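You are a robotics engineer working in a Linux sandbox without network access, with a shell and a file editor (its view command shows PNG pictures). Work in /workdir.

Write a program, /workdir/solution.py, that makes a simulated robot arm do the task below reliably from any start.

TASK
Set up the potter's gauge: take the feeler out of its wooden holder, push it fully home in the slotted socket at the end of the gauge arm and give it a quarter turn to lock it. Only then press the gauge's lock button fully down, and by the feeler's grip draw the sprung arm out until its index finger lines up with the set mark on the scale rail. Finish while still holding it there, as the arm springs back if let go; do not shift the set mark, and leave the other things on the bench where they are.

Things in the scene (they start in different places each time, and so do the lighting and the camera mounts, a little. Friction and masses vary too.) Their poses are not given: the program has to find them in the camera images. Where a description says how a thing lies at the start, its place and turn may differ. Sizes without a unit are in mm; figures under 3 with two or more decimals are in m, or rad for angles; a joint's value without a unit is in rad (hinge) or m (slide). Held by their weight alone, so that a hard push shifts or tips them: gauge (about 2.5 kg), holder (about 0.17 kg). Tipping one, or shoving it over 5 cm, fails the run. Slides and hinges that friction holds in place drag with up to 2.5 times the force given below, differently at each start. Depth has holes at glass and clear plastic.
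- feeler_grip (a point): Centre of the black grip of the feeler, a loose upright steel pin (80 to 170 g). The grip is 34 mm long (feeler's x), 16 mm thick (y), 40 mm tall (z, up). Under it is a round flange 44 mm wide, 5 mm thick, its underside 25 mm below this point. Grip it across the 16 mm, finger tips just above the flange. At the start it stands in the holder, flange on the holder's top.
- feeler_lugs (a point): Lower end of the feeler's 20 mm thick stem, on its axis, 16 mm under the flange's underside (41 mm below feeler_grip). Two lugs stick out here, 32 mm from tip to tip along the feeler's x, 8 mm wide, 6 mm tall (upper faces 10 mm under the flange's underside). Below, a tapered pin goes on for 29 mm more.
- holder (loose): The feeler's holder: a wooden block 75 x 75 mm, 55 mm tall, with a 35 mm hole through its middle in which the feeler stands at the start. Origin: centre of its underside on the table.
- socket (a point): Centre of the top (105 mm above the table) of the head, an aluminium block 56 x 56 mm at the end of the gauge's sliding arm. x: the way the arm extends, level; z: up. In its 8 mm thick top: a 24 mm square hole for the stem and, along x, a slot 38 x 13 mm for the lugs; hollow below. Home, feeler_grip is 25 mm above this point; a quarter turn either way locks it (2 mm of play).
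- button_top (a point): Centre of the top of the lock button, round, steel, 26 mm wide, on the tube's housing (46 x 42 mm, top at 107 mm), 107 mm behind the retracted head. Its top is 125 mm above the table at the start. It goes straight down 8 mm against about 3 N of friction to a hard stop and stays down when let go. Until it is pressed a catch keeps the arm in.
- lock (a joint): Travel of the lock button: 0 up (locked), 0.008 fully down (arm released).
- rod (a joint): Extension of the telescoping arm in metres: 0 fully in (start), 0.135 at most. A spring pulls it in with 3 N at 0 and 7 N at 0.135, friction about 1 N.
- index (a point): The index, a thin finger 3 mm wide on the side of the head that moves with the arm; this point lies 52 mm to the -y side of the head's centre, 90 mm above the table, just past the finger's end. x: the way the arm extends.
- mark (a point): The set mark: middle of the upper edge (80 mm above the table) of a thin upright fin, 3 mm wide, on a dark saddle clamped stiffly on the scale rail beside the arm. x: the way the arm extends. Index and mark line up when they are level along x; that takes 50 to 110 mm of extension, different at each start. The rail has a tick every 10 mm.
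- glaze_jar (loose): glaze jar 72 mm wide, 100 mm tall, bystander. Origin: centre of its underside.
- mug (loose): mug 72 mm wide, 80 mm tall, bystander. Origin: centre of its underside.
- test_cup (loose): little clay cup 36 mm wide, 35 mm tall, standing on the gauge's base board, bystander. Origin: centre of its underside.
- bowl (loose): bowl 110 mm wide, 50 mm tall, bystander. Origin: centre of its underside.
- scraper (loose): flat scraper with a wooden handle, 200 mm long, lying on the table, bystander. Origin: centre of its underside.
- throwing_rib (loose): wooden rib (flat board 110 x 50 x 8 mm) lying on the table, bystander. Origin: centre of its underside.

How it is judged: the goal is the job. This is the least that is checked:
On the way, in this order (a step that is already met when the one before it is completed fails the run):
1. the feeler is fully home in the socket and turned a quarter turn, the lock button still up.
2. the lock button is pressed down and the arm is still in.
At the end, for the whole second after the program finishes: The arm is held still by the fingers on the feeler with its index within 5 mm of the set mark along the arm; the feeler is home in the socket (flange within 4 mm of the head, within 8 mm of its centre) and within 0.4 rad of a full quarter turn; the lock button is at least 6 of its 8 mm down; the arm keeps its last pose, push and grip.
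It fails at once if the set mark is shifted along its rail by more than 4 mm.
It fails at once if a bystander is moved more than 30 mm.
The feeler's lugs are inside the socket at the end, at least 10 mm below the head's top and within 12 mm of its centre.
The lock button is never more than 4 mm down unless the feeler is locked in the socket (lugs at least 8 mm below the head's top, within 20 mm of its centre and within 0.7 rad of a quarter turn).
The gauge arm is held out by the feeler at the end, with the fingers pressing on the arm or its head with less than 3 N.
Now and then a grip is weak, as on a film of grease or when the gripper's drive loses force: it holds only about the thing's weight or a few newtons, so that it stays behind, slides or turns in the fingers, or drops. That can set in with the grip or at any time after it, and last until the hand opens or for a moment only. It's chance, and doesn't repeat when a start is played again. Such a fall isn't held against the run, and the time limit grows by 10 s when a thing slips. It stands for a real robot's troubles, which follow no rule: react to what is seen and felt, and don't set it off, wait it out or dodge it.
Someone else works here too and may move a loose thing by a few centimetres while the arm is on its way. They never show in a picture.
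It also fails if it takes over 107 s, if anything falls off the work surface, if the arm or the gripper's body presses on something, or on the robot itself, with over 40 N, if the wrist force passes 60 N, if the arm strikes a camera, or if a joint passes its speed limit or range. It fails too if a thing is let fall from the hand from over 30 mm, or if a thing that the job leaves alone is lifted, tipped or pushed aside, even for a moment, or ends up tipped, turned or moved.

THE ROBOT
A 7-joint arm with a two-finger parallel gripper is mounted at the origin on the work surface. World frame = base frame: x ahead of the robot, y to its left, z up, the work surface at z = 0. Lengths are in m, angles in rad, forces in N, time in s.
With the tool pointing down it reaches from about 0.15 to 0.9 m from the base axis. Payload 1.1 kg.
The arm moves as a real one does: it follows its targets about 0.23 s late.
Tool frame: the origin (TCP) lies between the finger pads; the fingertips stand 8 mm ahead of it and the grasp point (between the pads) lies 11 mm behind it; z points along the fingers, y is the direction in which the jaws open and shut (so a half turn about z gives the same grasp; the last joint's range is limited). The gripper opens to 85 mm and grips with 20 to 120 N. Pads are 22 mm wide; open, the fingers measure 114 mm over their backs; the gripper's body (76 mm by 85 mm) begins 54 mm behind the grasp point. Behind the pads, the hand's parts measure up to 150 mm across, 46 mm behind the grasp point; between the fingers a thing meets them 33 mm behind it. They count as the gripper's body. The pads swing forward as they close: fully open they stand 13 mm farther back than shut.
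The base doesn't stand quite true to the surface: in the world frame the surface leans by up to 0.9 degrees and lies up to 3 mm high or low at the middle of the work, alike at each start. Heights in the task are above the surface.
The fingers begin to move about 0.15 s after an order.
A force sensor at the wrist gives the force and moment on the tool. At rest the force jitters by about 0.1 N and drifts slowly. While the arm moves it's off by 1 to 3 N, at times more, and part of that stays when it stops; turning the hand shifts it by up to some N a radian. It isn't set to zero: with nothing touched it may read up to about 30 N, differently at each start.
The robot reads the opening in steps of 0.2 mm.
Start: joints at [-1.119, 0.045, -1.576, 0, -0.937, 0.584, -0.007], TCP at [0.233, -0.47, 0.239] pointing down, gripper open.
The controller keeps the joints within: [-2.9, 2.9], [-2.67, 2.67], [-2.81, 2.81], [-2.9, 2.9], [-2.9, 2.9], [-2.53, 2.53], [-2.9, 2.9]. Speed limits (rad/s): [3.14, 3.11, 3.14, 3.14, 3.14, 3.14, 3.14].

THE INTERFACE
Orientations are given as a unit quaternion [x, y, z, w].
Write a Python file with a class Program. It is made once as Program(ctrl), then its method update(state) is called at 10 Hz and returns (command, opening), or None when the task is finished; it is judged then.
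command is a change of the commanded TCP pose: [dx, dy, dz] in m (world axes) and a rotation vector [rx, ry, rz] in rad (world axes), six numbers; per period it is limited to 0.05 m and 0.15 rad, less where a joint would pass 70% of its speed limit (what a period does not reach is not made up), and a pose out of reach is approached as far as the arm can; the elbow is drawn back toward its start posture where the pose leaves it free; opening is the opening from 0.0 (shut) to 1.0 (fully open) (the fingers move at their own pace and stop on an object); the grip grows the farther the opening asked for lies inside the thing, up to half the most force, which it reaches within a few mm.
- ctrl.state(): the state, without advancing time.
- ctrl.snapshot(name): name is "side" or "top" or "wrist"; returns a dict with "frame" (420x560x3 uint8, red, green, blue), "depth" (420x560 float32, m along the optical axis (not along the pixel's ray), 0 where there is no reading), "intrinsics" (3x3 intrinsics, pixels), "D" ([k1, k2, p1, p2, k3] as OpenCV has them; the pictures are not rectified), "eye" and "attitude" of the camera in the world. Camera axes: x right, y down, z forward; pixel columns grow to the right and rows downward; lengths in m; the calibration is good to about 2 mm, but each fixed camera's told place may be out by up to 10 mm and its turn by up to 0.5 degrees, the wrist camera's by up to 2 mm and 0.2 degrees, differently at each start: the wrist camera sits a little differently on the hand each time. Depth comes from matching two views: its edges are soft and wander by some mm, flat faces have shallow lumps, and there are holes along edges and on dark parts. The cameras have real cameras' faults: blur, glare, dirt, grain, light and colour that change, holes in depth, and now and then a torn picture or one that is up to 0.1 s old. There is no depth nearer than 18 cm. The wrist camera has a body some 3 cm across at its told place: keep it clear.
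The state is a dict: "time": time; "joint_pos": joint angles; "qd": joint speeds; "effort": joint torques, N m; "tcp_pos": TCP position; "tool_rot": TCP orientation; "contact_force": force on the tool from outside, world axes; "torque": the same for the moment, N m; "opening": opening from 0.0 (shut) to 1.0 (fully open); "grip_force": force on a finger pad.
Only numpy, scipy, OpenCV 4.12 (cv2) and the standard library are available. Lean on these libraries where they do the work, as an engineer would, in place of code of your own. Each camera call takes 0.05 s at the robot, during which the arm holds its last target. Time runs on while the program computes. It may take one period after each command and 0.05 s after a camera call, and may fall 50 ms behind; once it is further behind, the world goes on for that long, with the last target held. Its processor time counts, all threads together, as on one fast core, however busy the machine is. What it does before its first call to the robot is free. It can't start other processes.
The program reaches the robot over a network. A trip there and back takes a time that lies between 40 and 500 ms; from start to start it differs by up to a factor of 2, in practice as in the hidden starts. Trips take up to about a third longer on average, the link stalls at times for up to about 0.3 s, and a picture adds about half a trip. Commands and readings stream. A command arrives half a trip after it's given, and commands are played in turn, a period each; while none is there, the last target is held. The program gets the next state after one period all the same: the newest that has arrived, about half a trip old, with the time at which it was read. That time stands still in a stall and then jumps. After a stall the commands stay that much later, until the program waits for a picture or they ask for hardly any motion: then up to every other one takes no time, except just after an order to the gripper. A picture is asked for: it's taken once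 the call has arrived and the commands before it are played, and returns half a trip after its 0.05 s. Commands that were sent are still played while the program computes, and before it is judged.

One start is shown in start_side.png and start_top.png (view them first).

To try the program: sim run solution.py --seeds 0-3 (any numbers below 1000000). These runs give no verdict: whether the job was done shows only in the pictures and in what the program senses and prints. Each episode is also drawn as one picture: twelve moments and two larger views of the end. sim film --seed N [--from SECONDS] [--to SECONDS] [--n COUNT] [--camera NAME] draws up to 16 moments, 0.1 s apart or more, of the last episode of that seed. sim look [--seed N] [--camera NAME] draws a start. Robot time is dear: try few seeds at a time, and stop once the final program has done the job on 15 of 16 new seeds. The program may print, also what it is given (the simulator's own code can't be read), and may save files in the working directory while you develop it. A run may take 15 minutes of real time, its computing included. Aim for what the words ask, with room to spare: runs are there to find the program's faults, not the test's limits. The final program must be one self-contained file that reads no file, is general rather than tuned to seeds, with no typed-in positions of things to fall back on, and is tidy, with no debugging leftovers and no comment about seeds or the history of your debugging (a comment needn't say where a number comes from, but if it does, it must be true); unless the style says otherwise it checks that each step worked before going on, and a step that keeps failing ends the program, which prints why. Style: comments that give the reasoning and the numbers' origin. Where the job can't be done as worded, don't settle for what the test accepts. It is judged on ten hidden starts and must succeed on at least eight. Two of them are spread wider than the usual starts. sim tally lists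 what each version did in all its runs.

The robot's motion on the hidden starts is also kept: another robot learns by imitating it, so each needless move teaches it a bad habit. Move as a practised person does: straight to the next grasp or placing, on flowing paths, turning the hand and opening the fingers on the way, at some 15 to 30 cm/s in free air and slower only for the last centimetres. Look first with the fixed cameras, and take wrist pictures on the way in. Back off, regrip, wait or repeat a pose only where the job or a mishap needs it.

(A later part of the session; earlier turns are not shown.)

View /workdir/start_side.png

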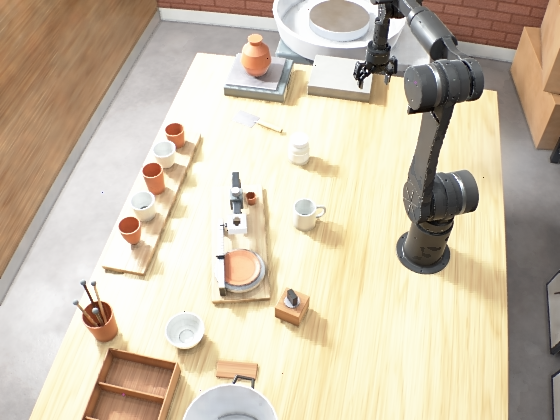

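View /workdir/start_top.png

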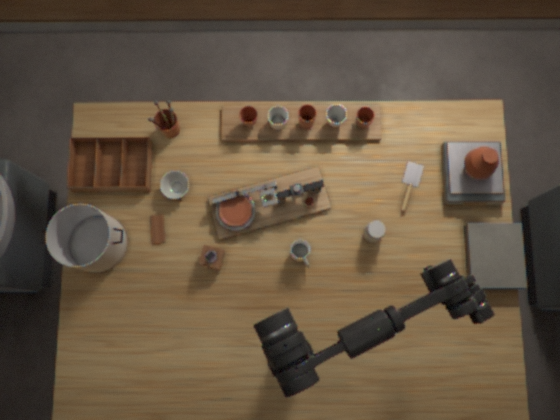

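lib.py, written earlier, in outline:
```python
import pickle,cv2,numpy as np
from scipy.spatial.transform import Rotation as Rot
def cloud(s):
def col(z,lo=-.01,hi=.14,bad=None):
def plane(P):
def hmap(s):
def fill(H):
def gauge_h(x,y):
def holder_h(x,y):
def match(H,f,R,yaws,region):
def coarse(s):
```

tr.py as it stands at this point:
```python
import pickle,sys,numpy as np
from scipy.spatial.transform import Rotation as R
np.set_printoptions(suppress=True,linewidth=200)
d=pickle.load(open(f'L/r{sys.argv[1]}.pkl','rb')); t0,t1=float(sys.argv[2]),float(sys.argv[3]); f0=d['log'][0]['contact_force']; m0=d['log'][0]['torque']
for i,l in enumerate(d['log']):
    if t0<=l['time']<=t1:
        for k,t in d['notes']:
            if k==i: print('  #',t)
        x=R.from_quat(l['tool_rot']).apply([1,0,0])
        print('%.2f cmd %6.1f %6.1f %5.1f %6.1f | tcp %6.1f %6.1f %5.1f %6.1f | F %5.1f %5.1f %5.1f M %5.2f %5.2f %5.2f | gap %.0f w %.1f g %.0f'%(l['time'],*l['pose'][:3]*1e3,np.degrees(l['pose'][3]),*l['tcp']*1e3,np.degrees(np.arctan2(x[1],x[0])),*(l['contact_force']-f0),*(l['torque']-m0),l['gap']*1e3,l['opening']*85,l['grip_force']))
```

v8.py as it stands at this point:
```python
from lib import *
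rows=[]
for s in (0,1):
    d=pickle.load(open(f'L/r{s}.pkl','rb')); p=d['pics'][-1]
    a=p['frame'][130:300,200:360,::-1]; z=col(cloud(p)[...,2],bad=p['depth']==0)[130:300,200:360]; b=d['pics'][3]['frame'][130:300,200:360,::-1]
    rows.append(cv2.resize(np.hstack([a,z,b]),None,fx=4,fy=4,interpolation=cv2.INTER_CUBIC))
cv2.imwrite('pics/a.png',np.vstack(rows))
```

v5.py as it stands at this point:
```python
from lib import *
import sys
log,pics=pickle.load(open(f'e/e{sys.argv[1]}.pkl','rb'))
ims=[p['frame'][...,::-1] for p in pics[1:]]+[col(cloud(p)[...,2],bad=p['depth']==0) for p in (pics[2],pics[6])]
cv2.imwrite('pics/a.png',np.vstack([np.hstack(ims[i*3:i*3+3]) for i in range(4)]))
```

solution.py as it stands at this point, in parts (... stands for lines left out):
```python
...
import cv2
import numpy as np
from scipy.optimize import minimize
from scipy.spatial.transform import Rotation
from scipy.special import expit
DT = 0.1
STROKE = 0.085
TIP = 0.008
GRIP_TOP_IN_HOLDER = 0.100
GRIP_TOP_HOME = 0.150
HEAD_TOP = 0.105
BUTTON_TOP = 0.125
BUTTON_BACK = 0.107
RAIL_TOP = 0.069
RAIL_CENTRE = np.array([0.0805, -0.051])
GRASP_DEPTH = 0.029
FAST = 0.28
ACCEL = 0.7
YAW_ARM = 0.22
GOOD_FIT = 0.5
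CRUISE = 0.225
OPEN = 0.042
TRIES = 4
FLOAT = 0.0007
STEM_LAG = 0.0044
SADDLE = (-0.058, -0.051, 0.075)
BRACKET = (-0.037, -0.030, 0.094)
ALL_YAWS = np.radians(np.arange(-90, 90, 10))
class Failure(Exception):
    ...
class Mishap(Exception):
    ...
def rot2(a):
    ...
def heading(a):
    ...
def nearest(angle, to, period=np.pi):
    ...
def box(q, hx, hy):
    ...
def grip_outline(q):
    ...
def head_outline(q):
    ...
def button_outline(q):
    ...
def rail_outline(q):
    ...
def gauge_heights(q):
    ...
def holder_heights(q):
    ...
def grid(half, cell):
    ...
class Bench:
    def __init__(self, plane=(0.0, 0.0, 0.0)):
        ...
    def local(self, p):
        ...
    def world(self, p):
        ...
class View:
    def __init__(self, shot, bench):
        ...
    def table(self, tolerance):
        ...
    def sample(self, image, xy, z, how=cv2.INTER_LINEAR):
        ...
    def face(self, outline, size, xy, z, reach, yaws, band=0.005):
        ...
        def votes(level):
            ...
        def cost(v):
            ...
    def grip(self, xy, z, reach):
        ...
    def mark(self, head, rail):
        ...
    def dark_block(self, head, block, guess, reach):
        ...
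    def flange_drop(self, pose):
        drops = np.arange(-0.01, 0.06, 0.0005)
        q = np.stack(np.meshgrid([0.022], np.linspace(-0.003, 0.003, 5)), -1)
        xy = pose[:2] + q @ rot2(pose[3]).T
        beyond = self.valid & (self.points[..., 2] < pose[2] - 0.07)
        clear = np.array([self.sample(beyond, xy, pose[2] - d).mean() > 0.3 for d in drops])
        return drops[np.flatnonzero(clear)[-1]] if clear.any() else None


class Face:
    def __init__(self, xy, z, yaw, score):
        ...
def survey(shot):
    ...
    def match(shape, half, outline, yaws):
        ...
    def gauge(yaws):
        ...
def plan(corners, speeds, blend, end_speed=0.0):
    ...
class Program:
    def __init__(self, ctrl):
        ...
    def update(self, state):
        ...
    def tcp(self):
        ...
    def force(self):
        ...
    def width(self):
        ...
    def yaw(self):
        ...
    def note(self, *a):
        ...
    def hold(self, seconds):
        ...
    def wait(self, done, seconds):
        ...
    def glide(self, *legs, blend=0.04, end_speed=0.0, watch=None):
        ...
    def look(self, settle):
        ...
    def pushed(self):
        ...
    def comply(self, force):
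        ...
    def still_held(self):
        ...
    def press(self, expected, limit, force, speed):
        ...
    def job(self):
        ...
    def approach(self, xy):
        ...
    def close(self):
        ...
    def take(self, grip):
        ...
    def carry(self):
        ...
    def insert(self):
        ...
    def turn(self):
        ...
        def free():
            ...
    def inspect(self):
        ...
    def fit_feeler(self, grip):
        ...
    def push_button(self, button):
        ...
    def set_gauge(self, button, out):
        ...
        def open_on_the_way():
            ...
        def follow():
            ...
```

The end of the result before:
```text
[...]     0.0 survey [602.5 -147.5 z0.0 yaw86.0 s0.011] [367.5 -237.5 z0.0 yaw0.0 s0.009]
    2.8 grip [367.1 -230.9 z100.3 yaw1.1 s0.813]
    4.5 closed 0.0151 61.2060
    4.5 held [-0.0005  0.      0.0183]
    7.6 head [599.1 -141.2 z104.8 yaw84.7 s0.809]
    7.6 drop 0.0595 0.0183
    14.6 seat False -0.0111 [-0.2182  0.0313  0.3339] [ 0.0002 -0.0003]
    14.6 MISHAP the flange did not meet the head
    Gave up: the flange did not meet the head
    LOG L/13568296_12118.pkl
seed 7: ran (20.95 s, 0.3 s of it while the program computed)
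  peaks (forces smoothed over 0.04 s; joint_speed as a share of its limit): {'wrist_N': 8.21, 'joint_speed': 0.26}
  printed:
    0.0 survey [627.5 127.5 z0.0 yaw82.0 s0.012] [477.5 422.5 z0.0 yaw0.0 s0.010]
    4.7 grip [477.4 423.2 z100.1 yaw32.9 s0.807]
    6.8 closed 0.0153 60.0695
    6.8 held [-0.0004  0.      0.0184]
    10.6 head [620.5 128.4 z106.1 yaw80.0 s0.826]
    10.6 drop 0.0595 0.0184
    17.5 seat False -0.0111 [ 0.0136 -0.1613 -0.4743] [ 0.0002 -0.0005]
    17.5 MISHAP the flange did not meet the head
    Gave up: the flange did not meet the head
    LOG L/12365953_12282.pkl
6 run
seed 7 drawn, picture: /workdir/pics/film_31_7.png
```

```bash
cd /workdir; sed -i 's/return drops\[np.flatnonzero(clear)\[-1\]\] if clear.any() else None/return drops[clear.argmax()] if clear.any() else None/' solution.py; cat > v9.py <<'E'
from solution import *
import pickle
from lib import col
ims=[]
for s in range(8):
    d=pickle.load(open(f'L/r{s}.pkl','rb')); b=Bench(); b.rot=Rotation.from_quat(d['bench'][0]); b.origin=d['bench'][1]
    p=d['pics'][3 if s<2 else 2]; v=View(p,b); x=Rotation.from_quat(p['st']['tool_rot']).apply([1,0,0])
    print(s,v.flange_drop(np.r_[b.local(p['st']['tcp_pos']),np.arctan2(x[1],x[0])]), Rotation.from_quat(p['st']['tool_rot']).inv().apply(p['eye']-p['st']['tcp_pos']))
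    ims.append(cv2.resize(np.hstack([p['frame'][120:270,220:335,::-1],col(v.points[...,2],bad=~v.valid)[120:270,220:335]]),None,fx=2,fy=2))
cv2.imwrite('pics/a.png',np.vstack([np.hstack(ims[:4]),np.hstack(ims[4:])]))
E
python3 v9.py; python3 tr.py 6 3 8
```

View /workdir/pics/a.png

```text
0 0.009500000000000017 [ 0.07488624  0.00055809 -0.13537275]
1 0.018000000000000023 [ 0.07513657 -0.00030566 -0.13538843]
2 0.019000000000000024 [ 0.07480306  0.00058657 -0.13425228]
3 0.01300000000000002 [ 0.07542528 -0.00022691 -0.13510582]
4 0.01200000000000002 [ 0.07488123  0.00054285 -0.13430593]
5 0.011500000000000019 [ 0.0745761   0.00056759 -0.13388732]
6 0.011500000000000019 [ 0.07524636 -0.00069567 -0.13500162]
7 0.01200000000000002 [ 0.07528397  0.00044616 -0.13513782]
3.06 cmd  348.8 -233.9 145.4    0.5 | tcp  330.9 -237.8 168.4   -0.1 | F  -0.5  -0.1   0.1 M -0.12 -0.02 -0.03 | gap 42 w 60.0 g 0
3.16 cmd  359.2 -232.2 130.3    0.9 | tcp  331.0 -237.6 168.4   -0.0 | F  -0.5   0.1   0.1 M -0.11 -0.01 -0.04 | gap 42 w 60.0 g 0
3.26 cmd  364.1 -231.4 118.0    1.0 | tcp  331.4 -237.1 168.4    0.1 | F  -0.5  -0.3   0.6 M -0.13 -0.04 -0.02 | gap 42 w 57.7 g 0
3.36 cmd  366.5 -231.0 106.8    1.1 | tcp  332.3 -235.4 165.5    0.1 | F  -0.5   0.6   0.8 M -0.09  0.01 -0.04 | gap 42 w 43.4 g 0
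3.46 cmd  367.1 -230.9  95.4    1.1 | tcp  337.7 -234.7 158.7    0.2 | F  -0.9   0.3   1.0 M -0.12 -0.01 -0.03 | gap 42 w 41.9 g 0
3.56 cmd  367.1 -230.9  83.9    1.1 | tcp  346.3 -234.1 148.7    0.5 | F  -0.9  -1.1  -0.5 M -0.11 -0.02 -0.03 | gap 42 w 41.9 g 0
3.66 cmd  367.1 -230.9  74.5    1.1 | tcp  355.5 -233.7 137.5    0.7 | F  -0.8  -0.2   0.1 M -0.10 -0.04 -0.05 | gap 42 w 41.9 g 0
3.76 cmd  367.1 -230.9  71.3    1.1 | tcp  361.9 -233.0 125.6    0.9 | F  -0.1  -1.0   0.2 M -0.09 -0.04 -0.05 | gap 42 w 41.9 g 0
3.86 cmd  367.1 -230.9  71.3    1.1 | tcp  364.8 -232.0 113.2    1.0 | F  -0.3   0.2  -0.4 M -0.11 -0.03 -0.05 | gap 0 w 41.9 g 0
3.96 cmd  367.1 -230.9  71.3    1.1 | tcp  366.3 -231.5 101.4    1.1 | F   0.4   0.2  -0.3 M -0.10 -0.02 -0.04 | gap 0 w 41.9 g 0
4.06 cmd  367.1 -230.9  71.3    1.1 | tcp  366.9 -231.3  90.3    1.1 | F  -0.9  -0.1   0.0 M -0.11 -0.04 -0.03 | gap 0 w 41.9 g 0
4.16 cmd  367.1 -230.9  71.3    1.1 | tcp  366.9 -231.0  81.4    1.1 | F  -0.3   0.2  -0.5 M -0.12 -0.04 -0.03 | gap 0 w 41.9 g 0
4.26 cmd  367.1 -230.9  71.3    1.1 | tcp  366.9 -230.9  76.3    1.1 | F  -0.6   0.0  -0.1 M -0.11 -0.01 -0.02 | gap 0 w 39.5 g 0
4.36 cmd  367.1 -230.9  71.3    1.1 | tcp  367.3 -231.0  74.1    1.1 | F  -0.4   0.4   0.1 M -0.12 -0.02 -0.02 | gap 0 w 25.1 g 0
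  # 4.5 closed 0.0151 61.2060
  # 4.5 held [-0.0005  0.      0.0183]
4.46 cmd  367.1 -230.9  74.8    1.1 | tcp  367.7 -231.3  73.6    1.1 | F  -3.5   1.7  14.4 M  0.13  0.55 -0.05 | gap 0 w 15.1 g 61
4.56 cmd  367.1 -230.9  84.8    1.1 | tcp  367.7 -231.3  73.6    1.1 | F  -3.6   1.6  15.2 M  0.12  0.58 -0.06 | gap 0 w 15.1 g 61
4.66 cmd  367.1 -230.9 101.5    1.1 | tcp  367.7 -231.3  73.6    1.1 | F  -3.7   1.7  15.1 M  0.11  0.60 -0.01 | gap 0 w 15.1 g 61
4.76 cmd  367.1 -230.9 121.1    1.1 | tcp  367.7 -231.3  73.6    1.1 | F  -3.5   1.7  15.2 M  0.13  0.56 -0.05 | gap 0 w 15.1 g 61
4.86 cmd  367.1 -230.9 140.8    1.1 | tcp  367.7 -231.3  73.6    1.1 | F  -3.6   1.5  15.2 M  0.11  0.59 -0.04 | gap 0 w 15.1 g 61
4.96 cmd  367.3 -230.8 160.4    1.2 | tcp  367.6 -231.2  73.9    1.1 | F   0.2  -0.2  -1.7 M -0.11 -0.08 -0.03 | gap 0 w 15.1 g 59
5.06 cmd  368.9 -230.5 179.7    1.7 | tcp  365.2 -229.6  79.9    1.1 | F  -0.3   0.5  -1.9 M -0.05 -0.09 -0.03 | gap 0 w 15.1 g 59
5.16 cmd  373.0 -229.7 197.8    3.3 | tcp  365.9 -230.1  95.0    1.1 | F  -0.1   0.2  -1.9 M -0.12 -0.02 -0.05 | gap 0 w 15.1 g 59
5.26 cmd  381.2 -228.0 212.2    6.2 | tcp  367.6 -231.1 114.0    1.1 | F  -0.8   0.3  -2.4 M -0.10 -0.04 -0.05 | gap 0 w 15.1 g 59
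5.36 cmd  394.9 -225.1 221.4   11.2 | tcp  368.3 -231.5 133.5    1.1 | F   0.9   0.3  -2.8 M -0.09 -0.03 -0.03 | gap 0 w 15.1 g 59
5.46 cmd  410.6 -221.8 223.1   17.0 | tcp  368.8 -231.7 152.9    1.3 | F  -0.1  -0.4  -0.8 M -0.11 -0.01 -0.04 | gap 0 w 15.1 g 59
5.56 cmd  426.5 -218.5 222.5   22.7 | tcp  370.4 -231.4 171.9    1.9 | F  -0.4  -0.8   0.1 M -0.12 -0.01 -0.03 | gap 0 w 15.1 g 59
5.66 cmd  442.3 -215.2 221.8   28.5 | tcp  374.3 -230.7 189.6    3.4 | F  -0.7   0.7   0.1 M -0.12 -0.01 -0.02 | gap 0 w 15.1 g 59
5.76 cmd  458.1 -211.9 221.1   34.3 | tcp  381.7 -229.3 205.7    6.1 | F  -2.7   0.1  -0.3 M -0.09 -0.01 -0.00 | gap 0 w 15.1 g 59
5.86 cmd  474.0 -208.6 220.4   40.1 | tcp  392.9 -227.3 217.8   10.1 | F  -1.6  -0.0  -0.6 M -0.12 -0.03  0.03 | gap 0 w 15.1 g 59
5.96 cmd  489.8 -205.4 219.7   45.8 | tcp  404.8 -223.8 223.3   15.0 | F  -1.0   0.3   0.1 M -0.10 -0.01  0.09 | gap 0 w 15.1 g 59
6.06 cmd  505.7 -202.1 219.1   51.6 | tcp  419.0 -220.6 225.3   20.4 | F  -1.2  -0.5  -0.5 M -0.12 -0.05  0.16 | gap 0 w 15.1 g 59
6.16 cmd  521.5 -198.8 218.4   57.4 | tcp  434.2 -217.4 225.8   26.0 | F  -1.0   0.1  -1.6 M -0.12 -0.08  0.24 | gap 0 w 15.1 g 59
6.26 cmd  537.3 -195.5 217.7   63.1 | tcp  449.7 -214.2 225.7   31.7 | F  -0.9   0.5  -0.1 M -0.12 -0.05  0.31 | gap 0 w 15.1 g 59
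6.36 cmd  553.2 -192.2 217.0   68.9 | tcp  465.3 -211.0 225.3   37.4 | F  -0.7   0.6  -0.9 M -0.12 -0.08  0.37 | gap 0 w 15.1 g 59
6.46 cmd  569.0 -188.9 216.3   74.7 | tcp  481.1 -207.8 224.8   43.2 | F  -0.9  -0.3  -1.8 M -0.12 -0.07  0.46 | gap 0 w 15.1 g 59
6.56 cmd  582.6 -186.1 215.8   79.6 | tcp  496.9 -204.6 224.3   48.9 | F  -1.4  -1.2  -1.3 M -0.14 -0.13  0.55 | gap 0 w 15.1 g 59
6.66 cmd  592.3 -184.0 215.3   83.2 | tcp  512.7 -201.4 223.7   54.7 | F  -1.8  -0.5  -1.3 M -0.12 -0.11  0.63 | gap 0 w 15.1 g 59
6.76 cmd  598.1 -182.8 215.1   85.3 | tcp  528.5 -198.2 223.1   60.5 | F  -0.1  -0.3  -1.8 M -0.10 -0.10  0.72 | gap 0 w 15.1 g 59
6.86 cmd  600.1 -182.4 215.0   86.0 | tcp  544.4 -195.0 222.5   66.2 | F   0.1  -1.0  -0.6 M -0.11 -0.13  0.81 | gap 0 w 15.1 g 59
6.96 cmd  600.1 -182.4 215.0   86.0 | tcp  559.7 -191.8 221.9   71.7 | F  -0.6  -0.4   0.4 M -0.11 -0.15  0.90 | gap 0 w 15.1 g 59
7.06 cmd  600.1 -182.4 215.0   86.0 | tcp  573.3 -189.0 221.2   76.6 | F  -0.8  -0.0   0.0 M -0.09 -0.18  0.98 | gap 0 w 15.1 g 59
7.16 cmd  600.1 -182.4 215.0   86.0 | tcp  583.9 -186.7 220.5   80.4 | F   0.1  -1.0  -0.9 M -0.11 -0.18  1.02 | gap 0 w 15.1 g 59
  # 7.6 head [599.1 -141.2 z104.8 yaw84.7 s0.809]
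  # 7.6 drop 0.0595 0.0183
7.26 cmd  600.0 -179.6 215.7   85.9 | tcp  599.2 -183.4 216.5   83.1 | F  -0.4  -0.6  -1.8 M -0.10 -0.17  1.07 | gap 0 w 15.1 g 59
7.74 cmd  599.8 -171.1 217.8   85.7 | tcp  599.6 -183.2 216.2   85.9 | F  -0.5  -0.6  -1.1 M -0.09 -0.16  1.12 | gap 0 w 15.1 g 59
7.84 cmd  599.6 -158.1 221.0   85.3 | tcp  599.8 -183.0 216.0   86.0 | F  -0.6  -0.6  -1.1 M -0.11 -0.14  1.10 | gap 0 w 15.1 g 59
7.94 cmd  599.3 -146.8 221.9   84.9 | tcp  600.0 -182.9 215.8   86.0 | F  -0.6  -0.7  -1.0 M -0.13 -0.17  1.12 | gap 0 w 15.1 g 59
```

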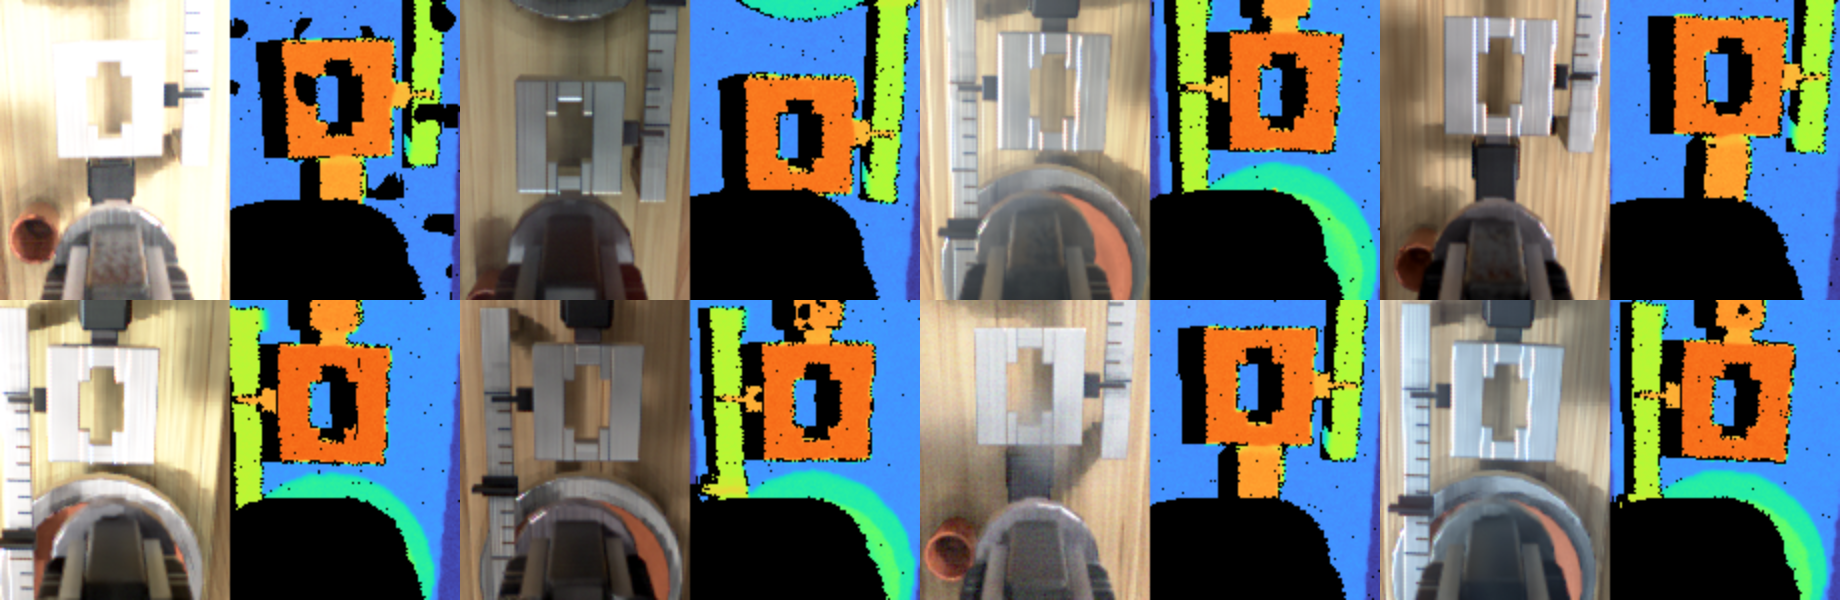

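```bash
cd /workdir; cat > v10.py <<'E'
import pickle,cv2,numpy as np
ims=[]
for s in range(8):
    d=pickle.load(open(f'L/r{s}.pkl','rb'))
    p=d['pics'][3 if s<2 else 2]; im=p['frame'][200:330,230:325,::-1].astype(np.float32); im=255*(im/im.max())**.55
    im=cv2.resize(im.astype(np.uint8),None,fx=5,fy=5,interpolation=cv2.INTER_CUBIC); im[::50,::4]=(0,0,255); im[::4,int(46.3*5)]=(0,0,255); ims.append(im)
cv2.imwrite('pics/a.png',np.vstack([np.hstack(ims[:4]),np.hstack(ims[4:])]))
E
python3 v10.py; python3 tr.py 1 4.8 7.2;  python3 tr.py 1 11.5 13.5; python3 tr.py 2 6.3 8.2
```

View /workdir/pics/a.png

```text
4.87 cmd  521.8 -305.3  71.2  -19.8 | tcp  522.0 -305.3  74.4  -19.8 | F   0.5   0.5  -0.1 M -0.07  0.09 -0.19 | gap 0 w 44.9 g 0
4.97 cmd  521.8 -305.3  71.2  -19.8 | tcp  522.3 -305.4  73.4  -19.8 | F   0.2   0.1  -0.1 M -0.06  0.09 -0.18 | gap 0 w 33.0 g 0
5.07 cmd  521.8 -305.3  71.2  -19.8 | tcp  522.4 -305.5  72.9  -19.8 | F   0.1   0.0   1.3 M -0.29  0.22 -0.17 | gap 0 w 18.1 g 1
5.17 cmd  521.8 -305.3  71.2  -19.8 | tcp  522.7 -305.6  72.9  -19.8 | F  -0.5   1.0   8.2 M -0.02  0.33 -0.19 | gap 0 w 15.3 g 60
5.27 cmd  521.8 -305.3  71.2  -19.8 | tcp  522.7 -305.6  72.9  -19.8 | F  -0.5   1.0   7.8 M -0.03  0.29 -0.18 | gap 0 w 15.3 g 60
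  # 5.4 grasped
5.37 cmd  521.8 -305.3  74.7  -19.8 | tcp  522.7 -305.6  72.9  -19.8 | F  -0.2   0.9   4.4 M -0.04  0.22 -0.21 | gap 0 w 15.3 g 59
5.91 cmd  521.8 -305.3  84.8  -19.8 | tcp  522.5 -305.8  72.0  -19.8 | F   0.9   0.9   2.4 M -0.03 -0.01 -0.19 | gap 0 w 15.6 g 30
6.01 cmd  521.8 -305.3 101.8  -19.8 | tcp  522.4 -305.8  72.0  -19.8 | F   1.0   0.8   2.5 M -0.03 -0.05 -0.19 | gap 0 w 15.6 g 30
6.11 cmd  521.8 -305.3 121.5  -19.8 | tcp  522.4 -305.8  72.0  -19.8 | F   0.9   0.9   2.6 M -0.03 -0.05 -0.19 | gap 0 w 15.6 g 30
6.21 cmd  522.0 -304.8 141.1  -19.6 | tcp  522.4 -305.8  72.0  -19.8 | F   1.0   0.8   2.7 M -0.01 -0.03 -0.19 | gap 0 w 15.6 g 30
6.31 cmd  522.9 -301.4 159.6  -18.2 | tcp  522.0 -305.7  71.9  -19.8 | F   1.5  -0.2   1.4 M -0.16 -0.06 -0.17 | gap 0 w 15.6 g 30
6.41 cmd  524.9 -293.3 175.4  -15.0 | tcp  518.3 -303.6  75.0  -19.8 | F   0.1   1.1  -2.3 M -0.08  0.09 -0.19 | gap 0 w 15.6 g 28
6.50 cmd  528.4 -280.0 186.2   -9.6 | tcp  518.6 -303.8  86.8  -19.8 | F   0.3  -0.1  -3.0 M -0.06  0.10 -0.17 | gap 0 w 15.6 g 27
6.61 cmd  532.0 -265.9 195.2   -3.9 | tcp  521.0 -305.3 107.3  -19.8 | F  -0.1   0.4  -2.6 M -0.06  0.08 -0.21 | gap 0 w 15.6 g 27
6.71 cmd  535.6 -251.9 204.2    1.7 | tcp  522.2 -305.5 127.2  -19.5 | F  -1.1  -1.9   0.0 M -0.07  0.09 -0.17 | gap 0 w 15.6 g 27
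6.81 cmd  539.3 -237.8 212.4    7.4 | tcp  523.3 -303.3 146.0  -18.5 | F  -0.3   0.4  -3.0 M -0.11  0.08 -0.22 | gap 0 w 15.6 g 27
6.91 cmd  543.4 -224.0 217.4   13.4 | tcp  524.9 -297.7 162.7  -16.1 | F  -0.8  -0.1  -2.0 M -0.10  0.12 -0.21 | gap 0 w 15.6 g 27
7.01 cmd  547.8 -210.4 219.1   19.5 | tcp  527.3 -288.3 176.5  -12.3 | F  -0.7   0.1  -1.7 M -0.09  0.09 -0.22 | gap 0 w 15.6 g 28
7.11 cmd  552.4 -197.2 218.5   25.7 | tcp  530.2 -276.4 187.8   -7.6 | F  -0.3   1.9  -0.9 M -0.11  0.11 -0.22 | gap 0 w 15.6 g 29
11.55 cmd  604.2   -9.9 129.4  104.8 | tcp  604.4  -10.2 136.0  104.8 | F  -0.5   0.8  -1.2 M -0.26 -0.01 -0.07 | gap 0 w 15.6 g 29
11.65 cmd  604.2   -9.9 128.4  104.8 | tcp  604.4  -10.2 134.9  104.8 | F  -0.5   0.7  -1.5 M -0.25 -0.02 -0.05 | gap 0 w 15.6 g 29
11.75 cmd  604.2   -9.9 127.4  104.8 | tcp  604.4  -10.2 133.9  104.8 | F  -0.4   0.8  -1.5 M -0.26 -0.02 -0.04 | gap 0 w 15.6 g 29
11.85 cmd  604.2   -9.9 126.4  104.8 | tcp  604.4  -10.2 132.9  104.8 | F  -0.7   0.8  -1.2 M -0.26 -0.02 -0.07 | gap 0 w 15.6 g 29
11.95 cmd  604.2   -9.9 125.4  104.8 | tcp  604.4  -10.2 131.9  104.8 | F  -0.4   0.7  -1.3 M -0.28 -0.01 -0.04 | gap 0 w 15.6 g 29
12.05 cmd  604.2   -9.9 124.4  104.8 | tcp  604.4  -10.2 130.9  104.8 | F  -0.3   0.8  -1.5 M -0.26  0.00 -0.05 | gap 0 w 15.6 g 29
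12.15 cmd  604.2   -9.9 123.4  104.8 | tcp  604.4  -10.2 129.9  104.8 | F  -0.5   0.9  -1.7 M -0.25 -0.01 -0.04 | gap 0 w 15.6 g 29
12.25 cmd  604.2   -9.9 122.4  104.8 | tcp  604.4  -10.2 128.9  104.8 | F  -0.5   1.1  -1.5 M -0.23 -0.01 -0.04 | gap 0 w 15.6 g 29
12.35 cmd  604.2   -9.9 121.4  104.8 | tcp  604.4  -10.2 127.9  104.8 | F  -0.3   0.8  -1.5 M -0.27 -0.01 -0.05 | gap 0 w 15.6 g 29
12.45 cmd  604.2   -9.9 120.4  104.8 | tcp  604.4  -10.2 126.9  104.8 | F  -0.4   0.9  -1.2 M -0.25 -0.01 -0.05 | gap 0 w 15.6 g 29
12.55 cmd  604.2   -9.9 119.4  104.8 | tcp  604.4  -10.2 125.9  104.8 | F  -0.4   1.0  -1.1 M -0.26 -0.01 -0.05 | gap 0 w 15.6 g 29
12.65 cmd  604.2   -9.9 118.4  104.8 | tcp  604.4  -10.2 124.9  104.8 | F  -0.4   1.0  -1.1 M -0.25 -0.02 -0.05 | gap 0 w 15.6 g 29
12.75 cmd  604.2   -9.9 117.4  104.8 | tcp  604.5  -10.2 124.0  104.8 | F  -0.9   0.9   0.1 M -0.22  0.02 -0.04 | gap 0 w 15.6 g 29
12.85 cmd  604.2   -9.9 116.4  104.8 | tcp  604.6  -10.2 123.3  104.8 | F  -1.1   0.9   3.0 M -0.26  0.09 -0.03 | gap 0 w 15.6 g 30
  # 12.9 seat 0.1204
12.95 cmd  604.2   -9.9 116.4  104.8 | tcp  604.7  -10.2 122.6  104.8 | F  -1.1   0.9   3.3 M -0.28  0.12 -0.05 | gap 0 w 15.6 g 30
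13.05 cmd  604.2   -9.9 116.4  104.8 | tcp  604.7  -10.2 121.5  104.8 | F  -1.2   0.8   3.2 M -0.26  0.09 -0.05 | gap 0 w 15.6 g 32
13.15 cmd  604.2   -9.9 116.4  104.8 | tcp  604.7  -10.2 120.2  104.8 | F  -0.9   1.0   3.0 M -0.27  0.04 -0.05 | gap 0 w 15.6 g 32
13.25 cmd  604.2   -9.9 116.4  104.8 | tcp  604.7  -10.2 119.1  104.8 | F  -0.3   1.1   2.9 M -0.25 -0.01 -0.04 | gap 0 w 15.6 g 32
13.35 cmd  604.2   -9.9 116.4  104.8 | tcp  604.7  -10.2 118.8  104.8 | F  -1.9   1.1  10.0 M -0.21  0.27 -0.04 | gap 0 w 15.6 g 37
13.45 cmd  604.2   -9.9 116.4  104.8 | tcp  604.7  -10.2 118.8  104.8 | F  -2.5   0.9  10.2 M -0.24  0.39 -0.04 | gap 0 w 15.6 g 37
6.39 cmd  526.3  373.7  71.1  -30.8 | tcp  527.2  375.2 106.3  -29.4 | F  -0.2   0.3  -1.0 M  0.17  0.11 -0.03 | gap 0 w 41.9 g 0
6.49 cmd  526.3  373.7  71.1  -30.8 | tcp  526.8  374.4  93.9  -30.1 | F   0.5   0.2   0.3 M  0.17  0.14 -0.04 | gap 0 w 41.9 g 0
6.59 cmd  526.3  373.7  71.1  -30.8 | tcp  526.3  373.6  83.3  -30.5 | F   0.0  -0.5  -0.6 M  0.17  0.12 -0.04 | gap 0 w 41.9 g 0
6.68 cmd  526.3  373.7  71.1  -30.8 | tcp  526.1  373.3  77.3  -30.6 | F  -0.1   0.2  -1.0 M  0.19  0.13 -0.06 | gap 0 w 41.9 g 0
6.79 cmd  526.3  373.7  71.1  -30.8 | tcp  526.4  373.3  74.2  -30.7 | F   0.4   0.3  -0.2 M  0.18  0.13 -0.04 | gap 0 w 27.4 g 0
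  # 6.9 closed 0.0153 58.6222
  # 6.9 held [-0.0005 -0.      0.0185]
6.89 cmd  526.3  373.7  74.6  -30.8 | tcp  526.9  373.6  73.6  -30.7 | F   1.3   0.4   2.1 M  0.20  0.03 -0.04 | gap 0 w 15.3 g 59
6.99 cmd  526.3  373.7  84.7  -30.8 | tcp  527.0  373.7  73.6  -30.7 | F  -1.1  -0.5   8.3 M  0.05  0.36 -0.01 | gap 0 w 15.3 g 60
7.09 cmd  526.3  373.7 101.6  -30.8 | tcp  527.0  373.7  73.5  -30.7 | F  -0.8  -0.7   4.2 M -0.02  0.30 -0.03 | gap 0 w 15.3 g 60
7.19 cmd  526.3  373.7 121.2  -30.8 | tcp  527.1  373.7  73.1  -30.7 | F   0.0  -0.4   2.0 M  0.06  0.19 -0.04 | gap 0 w 15.8 g 19
7.29 cmd  526.3  373.7 140.9  -30.8 | tcp  527.1  373.7  72.9  -30.8 | F  -0.0   0.1   1.3 M  0.16  0.13 -0.05 | gap 0 w 15.8 g 18
7.39 cmd  526.4  373.4 160.6  -30.8 | tcp  527.0  373.7  72.9  -30.8 | F   0.7   0.7   0.3 M  0.23  0.03 -0.02 | gap 0 w 15.8 g 18
7.49 cmd  527.0  371.4 180.0  -31.3 | tcp  523.9  371.5  76.5  -30.8 | F   0.2   0.1  -2.6 M  0.25  0.08 -0.04 | gap 0 w 15.8 g 17
7.59 cmd  528.5  366.1 198.2  -32.5 | tcp  524.3  371.9  90.6  -30.8 | F   0.5  -0.5  -0.8 M  0.17  0.12 -0.02 | gap 0 w 15.8 g 14
7.69 cmd  531.4  355.6 212.5  -34.9 | tcp  526.1  373.2 110.2  -30.8 | F   0.1  -0.1  -1.7 M  0.19  0.13 -0.03 | gap 0 w 15.8 g 13
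7.79 cmd  536.4  338.2 221.6  -39.0 | tcp  526.9  373.7 130.4  -30.8 | F  -0.7   0.5  -1.1 M  0.18  0.12 -0.01 | gap 0 w 15.6 g 17
7.89 cmd  542.1  318.1 223.2  -43.6 | tcp  527.2  373.4 150.0  -30.9 | F  -0.9  -1.0  -0.7 M  0.18  0.11 -0.02 | gap 0 w 15.6 g 17
7.99 cmd  547.8  297.9 222.6  -48.3 | tcp  527.7  371.7 169.2  -31.3 | F  -1.1   1.2  -0.6 M  0.21  0.12 -0.04 | gap 0 w 15.6 g 17
8.09 cmd  553.5  277.7 222.0  -52.9 | tcp  529.0  367.3 187.1  -32.4 | F  -0.4   0.9   0.8 M  0.22  0.14 -0.04 | gap 0 w 15.6 g 17
8.19 cmd  559.2  257.6 221.3  -57.6 | tcp  531.5  358.6 202.4  -34.4 | F   0.5  -0.0  -0.0 M  0.21  0.11 -0.04 | gap 0 w 15.6 g 17
```

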